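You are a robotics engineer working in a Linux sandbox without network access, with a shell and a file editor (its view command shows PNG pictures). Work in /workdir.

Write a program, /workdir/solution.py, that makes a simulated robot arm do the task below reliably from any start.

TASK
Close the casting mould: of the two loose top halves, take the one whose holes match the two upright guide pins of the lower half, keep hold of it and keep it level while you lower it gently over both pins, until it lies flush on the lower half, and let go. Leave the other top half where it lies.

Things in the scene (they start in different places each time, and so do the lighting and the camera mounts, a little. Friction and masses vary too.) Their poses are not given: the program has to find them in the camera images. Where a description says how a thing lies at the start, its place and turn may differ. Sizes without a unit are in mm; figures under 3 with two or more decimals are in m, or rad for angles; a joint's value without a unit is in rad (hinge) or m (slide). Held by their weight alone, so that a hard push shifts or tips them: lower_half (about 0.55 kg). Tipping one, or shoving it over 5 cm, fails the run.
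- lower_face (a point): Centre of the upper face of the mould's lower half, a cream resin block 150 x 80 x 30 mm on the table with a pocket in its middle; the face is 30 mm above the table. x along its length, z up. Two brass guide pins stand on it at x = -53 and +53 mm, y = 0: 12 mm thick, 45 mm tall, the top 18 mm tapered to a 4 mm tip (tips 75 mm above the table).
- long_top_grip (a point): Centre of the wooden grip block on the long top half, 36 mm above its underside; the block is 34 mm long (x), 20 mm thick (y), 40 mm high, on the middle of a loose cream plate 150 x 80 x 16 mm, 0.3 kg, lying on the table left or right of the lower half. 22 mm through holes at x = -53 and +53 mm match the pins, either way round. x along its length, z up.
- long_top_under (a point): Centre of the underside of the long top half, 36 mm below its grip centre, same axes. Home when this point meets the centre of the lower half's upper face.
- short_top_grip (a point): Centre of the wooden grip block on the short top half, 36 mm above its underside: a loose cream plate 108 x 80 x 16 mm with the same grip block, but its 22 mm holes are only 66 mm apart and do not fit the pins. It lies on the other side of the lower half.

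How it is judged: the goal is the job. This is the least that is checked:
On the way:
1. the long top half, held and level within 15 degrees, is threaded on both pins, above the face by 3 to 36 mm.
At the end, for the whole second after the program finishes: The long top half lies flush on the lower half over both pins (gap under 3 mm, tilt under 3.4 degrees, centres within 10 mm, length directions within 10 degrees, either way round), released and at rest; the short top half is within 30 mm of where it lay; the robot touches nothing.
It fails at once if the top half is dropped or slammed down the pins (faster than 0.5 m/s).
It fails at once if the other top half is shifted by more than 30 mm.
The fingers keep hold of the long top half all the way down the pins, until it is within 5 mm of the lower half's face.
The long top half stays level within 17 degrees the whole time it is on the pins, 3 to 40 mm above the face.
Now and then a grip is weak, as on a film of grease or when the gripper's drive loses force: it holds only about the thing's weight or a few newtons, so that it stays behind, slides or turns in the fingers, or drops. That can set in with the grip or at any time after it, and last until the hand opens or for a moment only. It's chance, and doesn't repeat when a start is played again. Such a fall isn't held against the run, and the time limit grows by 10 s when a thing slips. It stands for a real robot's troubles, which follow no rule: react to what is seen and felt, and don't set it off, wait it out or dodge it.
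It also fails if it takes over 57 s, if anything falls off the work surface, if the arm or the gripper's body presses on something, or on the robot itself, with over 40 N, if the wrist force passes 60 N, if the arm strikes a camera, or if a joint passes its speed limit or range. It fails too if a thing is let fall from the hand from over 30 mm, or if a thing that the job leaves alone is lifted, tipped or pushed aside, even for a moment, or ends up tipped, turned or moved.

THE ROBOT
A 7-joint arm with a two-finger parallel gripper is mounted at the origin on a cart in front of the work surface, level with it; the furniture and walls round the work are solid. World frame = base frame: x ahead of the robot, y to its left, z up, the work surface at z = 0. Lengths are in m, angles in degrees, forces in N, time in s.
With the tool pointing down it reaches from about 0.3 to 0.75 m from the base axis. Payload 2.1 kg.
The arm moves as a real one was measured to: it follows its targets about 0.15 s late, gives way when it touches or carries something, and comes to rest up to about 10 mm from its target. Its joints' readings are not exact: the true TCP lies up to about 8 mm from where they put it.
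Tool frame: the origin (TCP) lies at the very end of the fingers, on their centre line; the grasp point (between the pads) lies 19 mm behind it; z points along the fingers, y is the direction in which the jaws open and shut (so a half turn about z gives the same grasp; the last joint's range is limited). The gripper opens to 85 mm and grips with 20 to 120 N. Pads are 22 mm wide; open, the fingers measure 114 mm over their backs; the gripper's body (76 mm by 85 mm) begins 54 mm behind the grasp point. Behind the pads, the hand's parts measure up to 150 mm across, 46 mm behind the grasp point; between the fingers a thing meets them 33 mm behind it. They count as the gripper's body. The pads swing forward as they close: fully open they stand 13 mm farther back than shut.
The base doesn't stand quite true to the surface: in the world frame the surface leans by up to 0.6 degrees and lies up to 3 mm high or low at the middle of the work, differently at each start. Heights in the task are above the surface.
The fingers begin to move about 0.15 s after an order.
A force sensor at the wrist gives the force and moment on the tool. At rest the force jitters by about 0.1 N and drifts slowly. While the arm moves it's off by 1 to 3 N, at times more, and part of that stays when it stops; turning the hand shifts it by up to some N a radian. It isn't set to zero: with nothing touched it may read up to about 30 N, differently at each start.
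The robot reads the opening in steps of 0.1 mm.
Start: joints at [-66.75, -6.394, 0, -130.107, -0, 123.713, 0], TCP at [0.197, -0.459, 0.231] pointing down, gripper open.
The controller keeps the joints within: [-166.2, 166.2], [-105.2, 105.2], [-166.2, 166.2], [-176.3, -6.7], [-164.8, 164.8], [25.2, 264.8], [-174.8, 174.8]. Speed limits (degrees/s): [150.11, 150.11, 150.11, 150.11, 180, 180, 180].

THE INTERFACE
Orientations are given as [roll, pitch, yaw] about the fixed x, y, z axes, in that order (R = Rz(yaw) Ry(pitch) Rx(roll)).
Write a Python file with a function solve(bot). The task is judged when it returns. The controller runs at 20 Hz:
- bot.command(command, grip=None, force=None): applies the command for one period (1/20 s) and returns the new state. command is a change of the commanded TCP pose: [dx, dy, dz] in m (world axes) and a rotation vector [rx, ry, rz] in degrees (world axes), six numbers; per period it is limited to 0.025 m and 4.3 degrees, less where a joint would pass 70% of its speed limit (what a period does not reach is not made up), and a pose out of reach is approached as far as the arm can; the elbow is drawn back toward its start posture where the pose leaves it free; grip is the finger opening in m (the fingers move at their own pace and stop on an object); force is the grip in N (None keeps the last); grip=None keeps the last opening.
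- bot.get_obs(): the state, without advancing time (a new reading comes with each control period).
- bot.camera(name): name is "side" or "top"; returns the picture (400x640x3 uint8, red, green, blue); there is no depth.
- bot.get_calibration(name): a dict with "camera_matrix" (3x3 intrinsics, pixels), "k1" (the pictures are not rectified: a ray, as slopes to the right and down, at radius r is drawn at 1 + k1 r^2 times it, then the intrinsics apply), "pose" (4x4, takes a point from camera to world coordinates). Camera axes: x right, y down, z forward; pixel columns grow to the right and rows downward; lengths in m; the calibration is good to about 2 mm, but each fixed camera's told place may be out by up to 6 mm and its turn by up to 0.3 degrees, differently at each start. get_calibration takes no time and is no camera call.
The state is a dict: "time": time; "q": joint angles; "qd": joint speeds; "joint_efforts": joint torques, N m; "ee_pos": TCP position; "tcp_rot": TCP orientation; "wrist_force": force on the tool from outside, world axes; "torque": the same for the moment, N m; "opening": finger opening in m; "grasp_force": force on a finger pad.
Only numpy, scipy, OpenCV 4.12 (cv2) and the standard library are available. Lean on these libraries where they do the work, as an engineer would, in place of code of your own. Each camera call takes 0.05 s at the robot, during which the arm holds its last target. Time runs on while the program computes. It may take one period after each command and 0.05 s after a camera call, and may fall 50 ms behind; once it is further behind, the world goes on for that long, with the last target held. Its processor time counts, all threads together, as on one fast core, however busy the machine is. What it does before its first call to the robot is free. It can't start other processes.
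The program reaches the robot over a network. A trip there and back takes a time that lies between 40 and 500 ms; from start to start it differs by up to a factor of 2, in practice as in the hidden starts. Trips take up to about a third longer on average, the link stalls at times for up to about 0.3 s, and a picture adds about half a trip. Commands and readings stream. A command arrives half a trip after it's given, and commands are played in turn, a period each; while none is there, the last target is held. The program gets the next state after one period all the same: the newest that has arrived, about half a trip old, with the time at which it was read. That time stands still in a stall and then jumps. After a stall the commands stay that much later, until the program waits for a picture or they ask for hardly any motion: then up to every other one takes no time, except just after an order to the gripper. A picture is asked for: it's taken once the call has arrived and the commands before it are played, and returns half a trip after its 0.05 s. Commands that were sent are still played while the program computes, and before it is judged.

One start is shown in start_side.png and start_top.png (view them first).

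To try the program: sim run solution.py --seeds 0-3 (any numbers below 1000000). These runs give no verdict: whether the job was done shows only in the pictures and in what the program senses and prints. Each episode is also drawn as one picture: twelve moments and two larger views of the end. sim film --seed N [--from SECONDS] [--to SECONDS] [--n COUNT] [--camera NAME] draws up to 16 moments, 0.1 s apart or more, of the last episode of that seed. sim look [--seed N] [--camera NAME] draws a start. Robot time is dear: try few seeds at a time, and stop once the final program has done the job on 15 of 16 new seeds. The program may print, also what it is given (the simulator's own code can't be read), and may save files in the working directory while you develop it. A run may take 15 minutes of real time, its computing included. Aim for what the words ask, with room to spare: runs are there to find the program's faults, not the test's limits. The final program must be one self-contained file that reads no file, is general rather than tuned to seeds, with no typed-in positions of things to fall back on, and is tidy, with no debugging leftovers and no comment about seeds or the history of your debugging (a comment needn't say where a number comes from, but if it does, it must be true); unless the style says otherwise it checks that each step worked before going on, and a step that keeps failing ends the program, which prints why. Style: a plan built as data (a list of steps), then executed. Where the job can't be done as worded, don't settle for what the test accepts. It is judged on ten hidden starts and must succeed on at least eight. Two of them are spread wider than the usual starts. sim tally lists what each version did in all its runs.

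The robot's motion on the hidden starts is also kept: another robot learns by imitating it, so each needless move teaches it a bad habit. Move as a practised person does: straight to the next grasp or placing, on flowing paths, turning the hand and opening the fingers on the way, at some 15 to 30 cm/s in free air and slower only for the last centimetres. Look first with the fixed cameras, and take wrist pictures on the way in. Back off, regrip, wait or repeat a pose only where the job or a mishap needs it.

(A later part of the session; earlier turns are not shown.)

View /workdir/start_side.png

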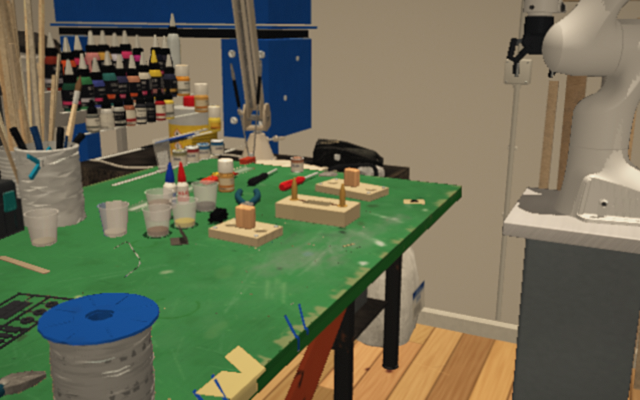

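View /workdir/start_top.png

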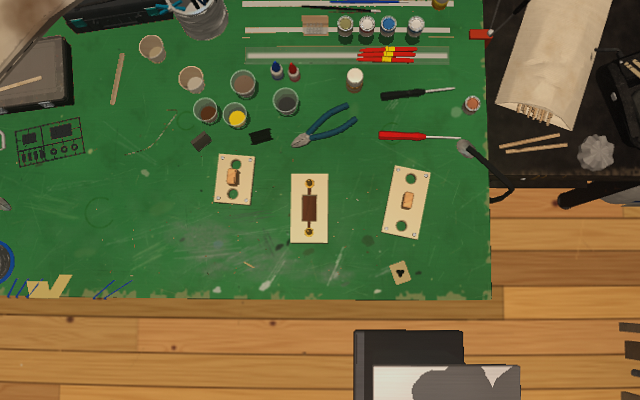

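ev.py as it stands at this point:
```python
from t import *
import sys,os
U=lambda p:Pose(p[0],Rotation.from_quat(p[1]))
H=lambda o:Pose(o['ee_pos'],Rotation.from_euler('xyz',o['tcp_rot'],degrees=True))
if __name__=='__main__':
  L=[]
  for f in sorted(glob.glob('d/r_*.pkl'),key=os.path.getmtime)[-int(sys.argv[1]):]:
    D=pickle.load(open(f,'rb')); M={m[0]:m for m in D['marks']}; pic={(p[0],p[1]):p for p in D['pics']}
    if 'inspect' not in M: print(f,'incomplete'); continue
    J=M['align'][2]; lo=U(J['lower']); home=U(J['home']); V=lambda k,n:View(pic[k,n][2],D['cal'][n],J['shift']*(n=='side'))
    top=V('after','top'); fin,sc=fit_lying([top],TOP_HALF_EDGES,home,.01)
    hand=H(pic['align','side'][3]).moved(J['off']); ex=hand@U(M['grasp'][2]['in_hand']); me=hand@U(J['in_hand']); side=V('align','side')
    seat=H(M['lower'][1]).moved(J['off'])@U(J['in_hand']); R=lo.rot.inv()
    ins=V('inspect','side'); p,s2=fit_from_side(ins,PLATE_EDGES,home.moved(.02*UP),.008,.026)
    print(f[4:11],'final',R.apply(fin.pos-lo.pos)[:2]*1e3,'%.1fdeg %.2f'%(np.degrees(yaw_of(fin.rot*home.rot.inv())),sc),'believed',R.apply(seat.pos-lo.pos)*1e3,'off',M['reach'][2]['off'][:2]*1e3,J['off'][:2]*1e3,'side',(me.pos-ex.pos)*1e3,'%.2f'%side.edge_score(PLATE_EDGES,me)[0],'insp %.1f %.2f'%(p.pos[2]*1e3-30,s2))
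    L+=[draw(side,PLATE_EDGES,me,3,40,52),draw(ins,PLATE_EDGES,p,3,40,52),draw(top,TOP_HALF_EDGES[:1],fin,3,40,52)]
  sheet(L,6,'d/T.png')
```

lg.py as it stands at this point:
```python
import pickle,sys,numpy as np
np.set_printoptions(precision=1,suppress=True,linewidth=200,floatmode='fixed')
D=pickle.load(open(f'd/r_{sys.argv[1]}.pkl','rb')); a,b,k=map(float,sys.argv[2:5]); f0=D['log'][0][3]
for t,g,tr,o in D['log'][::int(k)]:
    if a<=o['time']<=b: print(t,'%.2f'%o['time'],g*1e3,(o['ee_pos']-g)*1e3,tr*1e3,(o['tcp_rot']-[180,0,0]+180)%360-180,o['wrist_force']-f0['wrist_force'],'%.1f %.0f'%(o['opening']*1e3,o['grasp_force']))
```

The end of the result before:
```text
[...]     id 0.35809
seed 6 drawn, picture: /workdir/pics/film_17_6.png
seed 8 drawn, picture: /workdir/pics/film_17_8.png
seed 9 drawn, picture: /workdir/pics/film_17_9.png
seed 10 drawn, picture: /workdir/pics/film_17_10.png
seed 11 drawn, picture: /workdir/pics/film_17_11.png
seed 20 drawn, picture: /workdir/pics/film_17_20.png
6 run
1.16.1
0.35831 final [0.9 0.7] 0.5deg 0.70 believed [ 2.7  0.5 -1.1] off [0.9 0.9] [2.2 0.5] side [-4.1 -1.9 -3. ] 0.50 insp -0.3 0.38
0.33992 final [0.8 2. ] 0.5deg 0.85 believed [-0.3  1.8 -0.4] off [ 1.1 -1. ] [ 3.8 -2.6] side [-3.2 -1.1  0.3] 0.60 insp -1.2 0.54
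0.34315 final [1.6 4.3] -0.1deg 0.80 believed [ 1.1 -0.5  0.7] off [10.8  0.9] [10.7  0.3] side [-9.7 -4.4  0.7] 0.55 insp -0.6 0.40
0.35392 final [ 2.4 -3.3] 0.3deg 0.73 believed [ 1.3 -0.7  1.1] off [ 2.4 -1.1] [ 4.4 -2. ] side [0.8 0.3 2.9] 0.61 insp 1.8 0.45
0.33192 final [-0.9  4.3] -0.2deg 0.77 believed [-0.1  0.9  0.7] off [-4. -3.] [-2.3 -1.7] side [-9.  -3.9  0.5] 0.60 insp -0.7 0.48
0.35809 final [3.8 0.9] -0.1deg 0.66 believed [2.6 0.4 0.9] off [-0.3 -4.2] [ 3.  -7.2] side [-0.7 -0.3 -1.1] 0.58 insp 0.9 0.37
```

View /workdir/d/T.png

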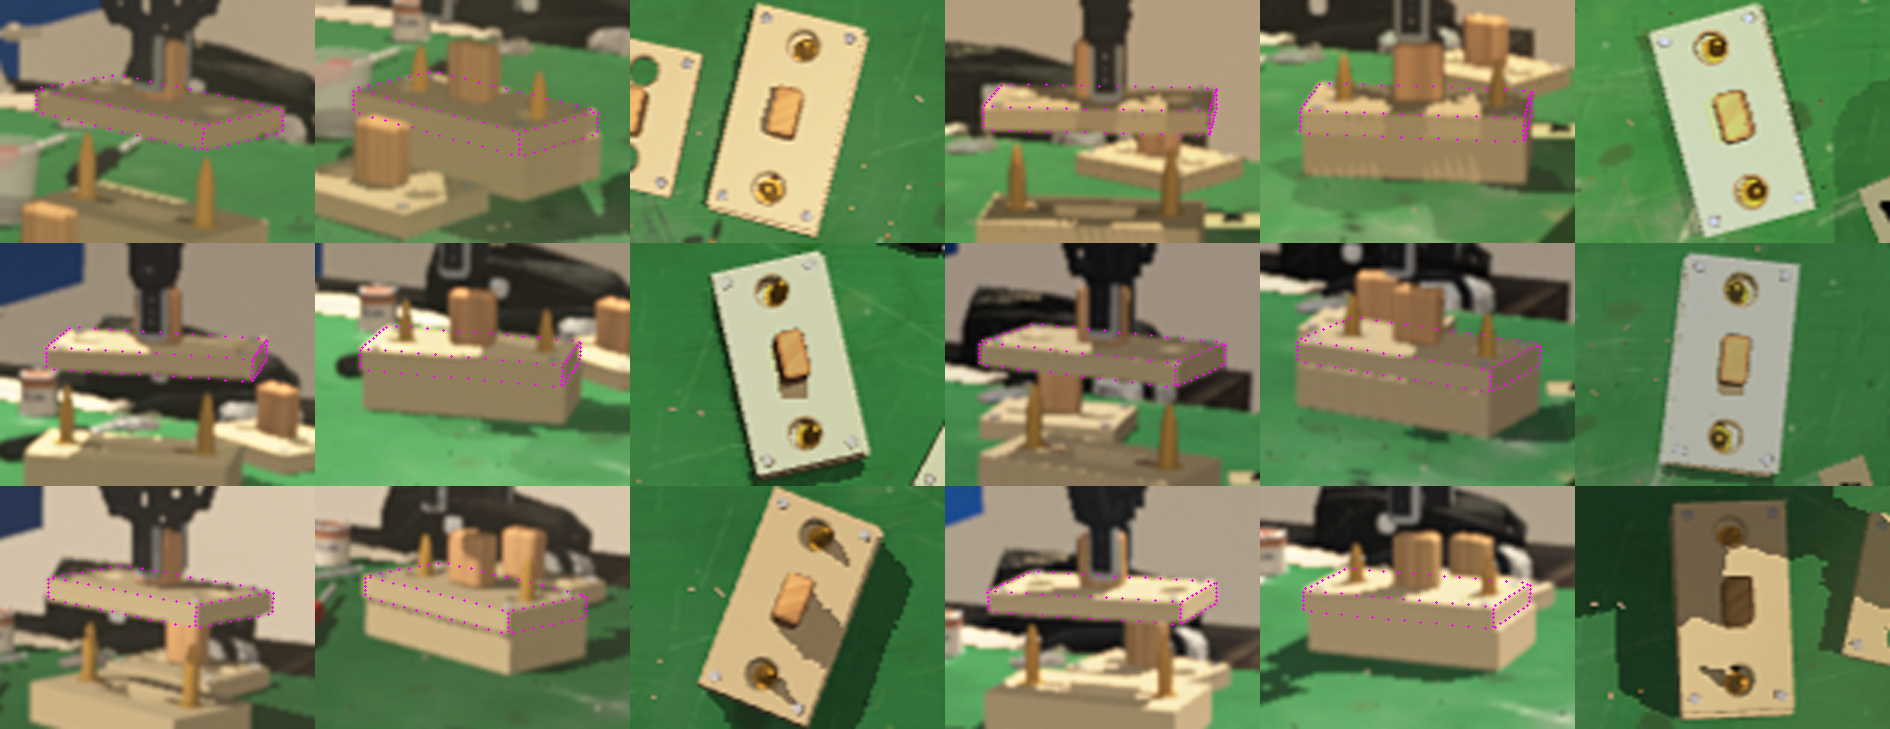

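```bash
cd /workdir; cat > reg.py <<'E'
from ev import *
from scipy.optimize import least_squares
A=[];B=[];L=[]
for f in sorted(glob.glob('d/r_*.pkl'),key=os.path.getmtime):
    D=pickle.load(open(f,'rb')); M={m[0]:m for m in D['marks']}; pic={(p[0],p[1]):p for p in D['pics']}
    if 'inspect' not in M or ('after','top') not in pic: continue
    J=M['align'][2]; home=U(J['home']); pl=U(M['grasp'][2]['plate']); V=lambda k,n:View(pic[k,n][2],D['cal'][n],J['shift']*(n=='side'))
    fin,sc=fit_lying([V('after','top')],TOP_HALF_EDGES,home,.01)
    def cap(k):
        o=pic[k,'top'][3]; h=Hand(H(o),np.radians(o['q'][6])); v=V(k,'top'); d=find_arm_offset(v,h); R=h.pose.rot*about('z',-h.last_joint)
        ray=h.pose.pos+R.apply(CAP_CENTRE)-v.origin
        G=np.array([-(e-ray*e[2]/ray[2]) for e in R.apply(np.eye(3))]); return d,np.vstack([G,d*1e3])
    d1,G1=cap('reach'); d2,G2=cap('align')
    tip=lambda o:(H(o)@Pose(-.005*UP,Rotation.identity())).pos
    so=[l[3] for l in D['log'] if l[0]=='release' and l[3]['grasp_force']>30][-1]
    r2=fin.pos-tip(so)-d2; r1=pl.pos-tip(M['grasp'][1])-d1
    x1=pl.rot.apply([1,0,0]); x2,y2=fin.rot.apply(np.eye(3)[:2])
    A+=[G2@y2,G2@x2-G1@x1]; B+=[r2@y2*1e3,(r2@x2-r1@x1)*1e3]
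    print(f[4:11],home.pos*1e3,'yaw',np.degrees([yaw_of(pl.rot),yaw_of(home.rot)]),d1[:2]*1e3,d2[:2]*1e3,np.array(B[-2:]))
    L.append(draw(V('align','top'),PLATE_EDGES,H(pic['align','top'][3]).moved(J['off'])@U(J['in_hand']),4,48,48))
A=np.array(A);B=np.array(B); print(np.sqrt((B.reshape(-1,2)**2).mean(0)))
for n in(2,3,4):
    x=np.linalg.lstsq(A[:,:n],B)[0]; r=(B-A[:,:n]@x).reshape(-1,2); print(x,np.sqrt((r**2).mean(0)),r.T)
sheet(L[-10:],5,'d/T.png')
E
python3 reg.py;  python3 lg.py 0.35392 4.8 8.4 2;python3 lg.py 0.34315 8.9 12.8 2
```

View /workdir/d/T.png

```text
1.16.1
0.33652 [594.3 166.6  30. ] yaw [58.  -9.9] [ 1.3 -2.1] [ 4.2 -0.8] [-2.2 -5.2]
0.35463 [423.2 295.8  30. ] yaw [-55.5 -12.5] [ 2.3 -2.1] [5.2 0.1] [-4.1 -1.4]
0.36980 [548.  205.9  30. ] yaw [-117.8  -19.5] [-5.4  1.8] [-5.7 -2.6] [ 0.9 -8.1]
0.35831 [490.9 291.6  30. ] yaw [-76.5 -16.4] [0.7 0.4] [1.4 1.8] [-4.2 -3.6]
0.33992 [415.4 212.1  30. ] yaw [-2.  13.1] [ 0.8 -2.9] [ 4.  -2.4] [-0.1 -2.9]
0.34315 [547.8 129.   30. ] yaw [-90.2  12.8] [9.7 1.3] [11.2 -0.4] [  3.6 -11.8]
0.35392 [439.8 190.9  30. ] yaw [39.2 -5.6] [ 1.8 -1.7] [ 4.8 -2.1] [-2.3  0.6]
0.33192 [486.6 141.   30. ] yaw [-71.  -21.5] [-4.4 -2.6] [-1.9 -2. ] [-4.1 -9.9]
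0.35809 [498.7 107.9  30. ] yaw [70.1  0.8] [-0.9 -4.4] [ 3.2 -8. ] [ 0.7 -0.8]
[2.9 6.3]
[7.1 2.4] [1.7 1.8] [[-1.6 -0.2  3.9 -0.2 -0.8  1.5 -1.  -1.5 -0.3]
 [-4.8 -0.1  0.6  1.  -2.1 -0.   0.7 -0.9  0.8]]
[ 6.8  2.1 -2.1] [1.6 1.8] [[-1.5 -0.2  3.8 -0.2 -0.7  1.4 -1.  -1.6 -0.4]
 [-4.8 -0.8  0.2  0.6 -2.2  0.3  0.3 -0.7  0.7]]
[ 6.5  1.7 -1.5 -0.1] [1.5 1.8] [[-1.3  0.   3.5  0.1 -0.7  1.6 -0.9 -1.7 -0.8]
 [-4.4 -0.4 -0.7  0.7 -1.8  1.2  0.8 -1.3  1.3]]
grasp 5.06 [523.7 442.6  82.2] [ 0.7  0.0 -7.6] [ 0.1 -0.3 -4.7] [ 0.1 -0.4 39.4] [-1.9 -1.4 -0.0] 60.0 0
grasp 5.16 [523.1 443.0  76.8] [ 3.2  1.4 -0.1] [ 0.0 -0.3 -3.3] [-0.1 -0.7 39.5] [-1.7 -0.9  0.1] 60.0 0
grasp 5.26 [522.4 443.5  69.1] [4.5 1.3 7.9] [-0.4 -0.7 -2.2] [-0.2 -0.8 39.5] [-1.9 -0.9  0.0] 60.0 0
grasp 5.36 [521.9 443.9  61.4] [ 5.3 -0.4 13.7] [-1.1 -1.1 -1.5] [-0.6 -0.6 39.5] [-1.3 -0.9 -0.1] 60.0 0
grasp 5.46 [521.5 444.1  53.6] [ 4.5 -2.3 16.5] [-1.7 -1.1 -1.3] [-1.0 -0.2 39.6] [-1.4 -1.2  0.7] 60.0 0
grasp 5.56 [521.2 444.3  45.9] [ 2.0 -4.0 16.5] [-2.0 -0.9 -1.3] [-1.2  0.5 39.6] [-1.6 -1.4  0.9] 60.0 0
grasp 5.66 [521.0 444.4  38.2] [-0.7 -5.6 15.9] [-2.1 -0.5 -1.2] [-1.2  1.1 39.5] [-1.7 -0.6  0.5] 60.0 0
grasp 5.76 [521.0 444.5  30.8] [-1.9 -5.9 15.3] [-1.8  0.2 -1.1] [-1.2  1.4 39.3] [-2.7 -0.8  0.3] 60.0 0
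grasp 5.86 [521.0 444.5  28.0] [-2.1 -5.6 10.6] [-1.3  1.4 -1.0] [-1.0  1.3 39.0] [-2.2 -0.9 -0.1] 60.0 0
grasp 5.96 [521.0 444.5  28.0] [-1.9 -4.9  3.3] [-0.9  2.5 -0.9] [-0.9  1.2 38.8] [-1.8 -0.8  0.2] 60.0 0
grasp 6.06 [521.0 444.5  28.0] [-1.5 -3.9 -1.7] [-0.5  3.5 -0.8] [-0.7  1.0 38.5] [-2.0 -1.1 -0.4] 60.0 0
grasp 6.16 [521.0 444.5  28.0] [-0.9 -2.5 -2.8] [-0.2  4.1 -0.5] [-0.6  0.7 38.3] [-1.9 -1.1  0.1] 50.5 0
grasp 6.26 [521.0 444.5  28.0] [-0.4 -0.8 -2.6] [-0.1  4.5  0.1] [-0.4  0.4 38.2] [-1.9 -0.8  0.3] 35.5 0
grasp 6.36 [521.0 444.5  28.0] [ 0.4 -0.2 -2.6] [-0.1  4.5  0.4] [-0.3  0.3 38.3] [-1.4 -1.5  0.7] 20.5 1
carry 6.46 [521.0 444.5  28.8] [ 0.6  0.2 -3.2] [-0.1  4.5  0.4] [-0.2  0.2 38.3] [-2.2 -1.6 -1.0] 19.3 60
carry 6.56 [521.0 444.5  34.4] [ 0.7  0.4 -8.9] [-0.2  4.5  0.9] [-0.2  0.2 38.4] [-2.4 -1.6  1.0] 19.3 60
carry 6.66 [521.0 444.5  45.8] [  0.8   0.6 -20.3] [-0.4  4.4  1.5] [-0.1  0.2 38.5] [-2.2 -1.5 -1.4] 19.7 24
carry 6.76 [521.0 444.5  63.0] [  1.1   1.0 -36.1] [-0.5  4.2  1.8] [ 0.0  0.2 38.5] [-1.9 -1.6 -3.1] 19.8 19
carry 6.86 [521.0 444.5  85.8] [  2.6   2.7 -51.5] [-0.8  4.0  1.9] [ 0.3 -0.2 38.6] [-1.2 -1.7 -2.6] 19.8 15
carry 6.96 [520.0 441.5 108.8] [  5.1   7.1 -57.8] [-1.2  3.6  1.9] [ 0.4 -0.5 38.8] [-1.5 -1.2 -1.0] 19.8 9
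carry 7.06 [517.0 432.5 124.4] [  9.1  16.8 -48.8] [-1.9  2.9  2.0] [ 0.5 -0.6 38.8] [-1.9 -0.3  0.3] 12.2 0
carry 7.16 [515.3 427.5 131.2] [  9.8  20.9 -27.8] [-2.4  2.4  2.0] [ 0.6 -0.6 38.1] [-1.3 -0.7  1.1] 0.1 0
reach 7.42 [515.4 427.7 130.4] [1.2 1.9 5.9] [-2.5  2.3  1.9] [ 0.5  0.3 36.2] [-1.8 -1.1  1.3] 4.8 0
reach 7.53 [516.0 429.6 125.2] [-2.9 -2.7  7.6] [-2.5  2.3  1.2] [ 0.5  0.8 36.2] [-2.2 -1.7 -0.6] 19.6 0
reach 7.62 [517.3 433.4 114.5] [-6.5 -7.3 15.9] [-2.2  2.3  1.1] [ 0.4  1.1 36.2] [-1.7 -1.0 -0.3] 34.6 0
reach 7.72 [519.0 438.6  99.7] [ -7.8 -11.2  29.1] [-1.4  2.6  1.2] [ 0.4  0.8 36.3] [-1.9 -1.3  1.3] 49.5 0
reach 7.83 [520.2 442.4  89.0] [ -7.7 -11.3  33.6] [-1.0  2.7  1.2] [ 0.4  0.3 36.6] [-1.9 -1.1  1.4] 59.9 0
reach 7.92 [520.9 444.2  83.8] [-7.9 -8.8 25.1] [-0.7  2.7  1.2] [ 0.4  0.0 37.5] [-1.6 -1.2  0.6] 60.0 0
reach 8.03 [521.0 444.5  83.0] [-7.7 -5.1 10.0] [-0.4  2.7  1.2] [ 0.6 -0.1 38.4] [-2.2 -1.1 -1.2] 60.0 0
grasp 8.29 [521.0 444.4  80.2] [-1.4  0.9  2.2] [0.0 2.8 1.4] [ 0.4 -0.6 38.9] [-2.0 -1.0 -0.1] 60.0 0
grasp 8.39 [521.1 444.2  72.9] [ 0.1  2.1 11.4] [0.1 2.6 1.4] [ 0.4 -0.8 39.0] [-1.8 -0.9  0.2] 60.0 0
carry 8.96 [536.1 127.9 117.2] [ 1.7  6.2 14.1] [-2.2  1.1  5.5] [-0.3  0.8 11.7] [-0.5 -0.4 -3.7] 19.3 59
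carry 9.07 [536.1 127.9 117.2] [-0.5 -4.2  7.4] [-2.2  1.1  5.5] [-0.3  0.9 12.7] [-0.6 -1.0 -4.3] 19.3 59
lower 9.55 [538.8 129.2 117.2] [-5.8 -3.3  0.8] [-2.1  1.4  5.4] [-0.3  0.4 13.9] [-0.4  1.0 -3.7] 19.3 59
lower 9.65 [543.7 131.6 116.2] [-10.7  -5.7   1.8] [-1.5  1.9  5.2] [-0.3  0.4 13.9] [-0.5  1.0 -3.8] 19.3 59
lower 9.74 [545.4 132.4 115.2] [-12.4  -6.6   2.8] [-0.8  2.3  5.1] [-0.3  0.4 13.9] [-0.3  0.9 -3.5] 19.3 59
lower 9.85 [545.8 132.7 114.2] [-12.3  -5.9   3.7] [-0.6  2.4  4.9] [-0.2  0.4 14.0] [-0.7  0.4 -3.3] 19.3 59
lower 9.95 [545.9 132.7 113.2] [-10.4  -4.4   4.2] [0.1 2.8 4.6] [-0.2  0.3 14.1] [-0.4  0.9 -3.6] 19.3 59
lower 10.05 [545.9 132.7 112.2] [-8.2 -3.4  4.2] [1.1 3.2 4.3] [-0.2  0.3 14.1] [-0.8  1.1 -3.6] 19.3 59
lower 10.15 [545.9 132.7 111.2] [-6.8 -3.1  3.9] [2.3 3.7 4.0] [-0.1  0.4 14.0] [-0.9  0.9 -3.8] 19.3 59
lower 10.25 [545.9 132.7 110.2] [-5.1 -2.7  3.9] [3.4 4.3 3.7] [-0.1  0.2 13.9] [-0.4  1.0 -3.8] 19.3 59
lower 10.34 [545.9 132.7 108.6] [-3.6 -2.1  4.7] [4.2 4.7 3.5] [-0.0  0.1 13.8] [-0.5  0.8 -3.7] 19.3 59
lower 10.45 [545.9 132.7 105.3] [-1.9 -1.3  6.8] [4.7 5.0 3.2] [-0.0 -0.1 13.6] [-0.7  1.1 -3.7] 19.3 59
lower 10.55 [545.9 132.7 100.4] [-0.6 -0.6 10.1] [5.0 5.2 2.9] [ 0.0 -0.2 13.4] [-0.6  1.0 -3.4] 19.3 59
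lower 10.65 [545.9 132.7  95.4] [ 0.2 -0.2 12.5] [5.0 5.3 2.8] [ 0.0 -0.3 13.2] [-0.4  0.8 -3.9] 19.3 59
lower 10.75 [545.9 132.7  90.4] [ 0.4  0.1 13.2] [5.0 5.3 2.8] [ 0.0 -0.2 13.1] [-0.5  0.9 -3.1] 19.3 59
lower 10.85 [545.9 132.7  85.4] [ 0.4  0.2 12.5] [4.9 5.3 2.7] [ 0.0 -0.1 12.9] [-0.2  0.6 -2.9] 19.3 59
lower 10.95 [545.9 132.7  80.4] [ 0.4  0.4 11.6] [4.8 5.2 2.7] [ 0.1 -0.0 12.8] [-0.1  0.6 -3.4] 19.3 59
lower 11.05 [545.9 132.7  75.4] [ 0.5  0.3 11.1] [4.7 5.1 2.8] [ 0.1  0.1 12.7] [-0.5  0.6 -3.6] 19.3 59
lower 11.15 [545.9 132.7  70.4] [ 0.9 -0.4 11.5] [4.6 5.1 2.9] [ 0.1  0.1 12.6] [-0.5 -0.1 -3.2] 19.3 59
lower 11.25 [545.9 132.7  65.4] [ 1.0 -0.8 11.9] [4.6 5.1 2.9] [ 0.1  0.1 12.6] [ 0.3  0.1 -3.6] 19.3 59
lower 11.35 [545.9 132.7  60.8] [ 1.0 -0.6 11.8] [4.6 5.1 2.9] [ 0.1  0.2 12.5] [-0.4  0.1 -3.7] 19.3 59
lower 11.44 [545.9 132.7  57.3] [ 1.0 -0.5 10.7] [4.6 5.1 2.9] [ 0.1  0.2 12.5] [-0.2  0.0 -2.9] 19.3 59
lower 11.55 [545.9 132.7  54.7] [ 1.0 -0.4  7.9] [4.6 5.1 2.9] [ 0.1  0.2 12.5] [-0.3 -0.1 -3.5] 19.3 59
lower 11.65 [545.9 132.7  52.8] [ 1.1 -0.4  5.5] [4.6 5.1 2.9] [ 0.1  0.2 12.5] [-0.7 -0.2 -3.9] 19.3 59
lower 11.75 [545.9 132.7  51.0] [ 1.2 -0.3  4.2] [4.6 5.1 2.9] [ 0.1  0.2 12.5] [-0.2  0.2 -3.8] 19.3 59
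release 11.85 [545.9 132.7  50.1] [ 2.0 -0.0  4.3] [4.6 5.1 2.9] [ 0.1  0.0 12.5] [-0.4  0.2 -2.1] 19.3 59
release 11.95 [545.9 132.7  50.1] [ 2.1 -0.0  4.1] [4.6 5.1 2.9] [ 0.0 -0.0 12.5] [-1.0  0.1 -0.8] 19.3 59
release 12.04 [545.9 132.7  50.1] [2.3 0.0 4.0] [4.6 5.1 2.9] [ 0.0 -0.0 12.6] [-1.2 -0.1 -0.3] 19.3 59
release 12.15 [545.9 132.7  50.1] [2.4 0.7 4.0] [4.6 5.1 2.9] [ 0.1 -0.1 12.5] [-0.7  1.1 -0.2] 33.9 0
release 12.24 [545.9 132.7  52.9] [2.4 1.4 1.1] [4.3 5.0 2.4] [ 0.1 -0.1 12.5] [-0.5  0.9 -0.1] 47.5 0
release 12.34 [546.0 132.7  61.4] [ 2.4  1.5 -7.4] [3.8 4.7 1.5] [ 0.1 -0.1 12.5] [-0.4  1.1 -0.0] 59.7 0
release 12.45 [546.0 132.7  75.6] [  2.4   1.4 -21.6] [3.3 4.3 0.8] [ 0.1 -0.1 12.4] [-0.5  1.1 -0.1] 60.0 0
release 12.55 [546.0 132.7  92.3] [  3.2   1.6 -37.4] [2.8 4.0 0.6] [ 0.2 -0.2 12.3] [-0.6  0.7 -0.9] 60.0 0
release 12.65 [546.0 132.7 103.7] [  5.2   2.1 -42.1] [2.2 3.8 0.7] [ 0.3 -0.4 12.1] [-0.3  1.2 -1.8] 60.0 0
release 12.75 [546.0 132.7 109.2] [  7.2   2.4 -32.6] [1.3 3.5 0.7] [ 0.3 -0.5 11.9] [ 0.0  0.5 -1.9] 60.0 0
```

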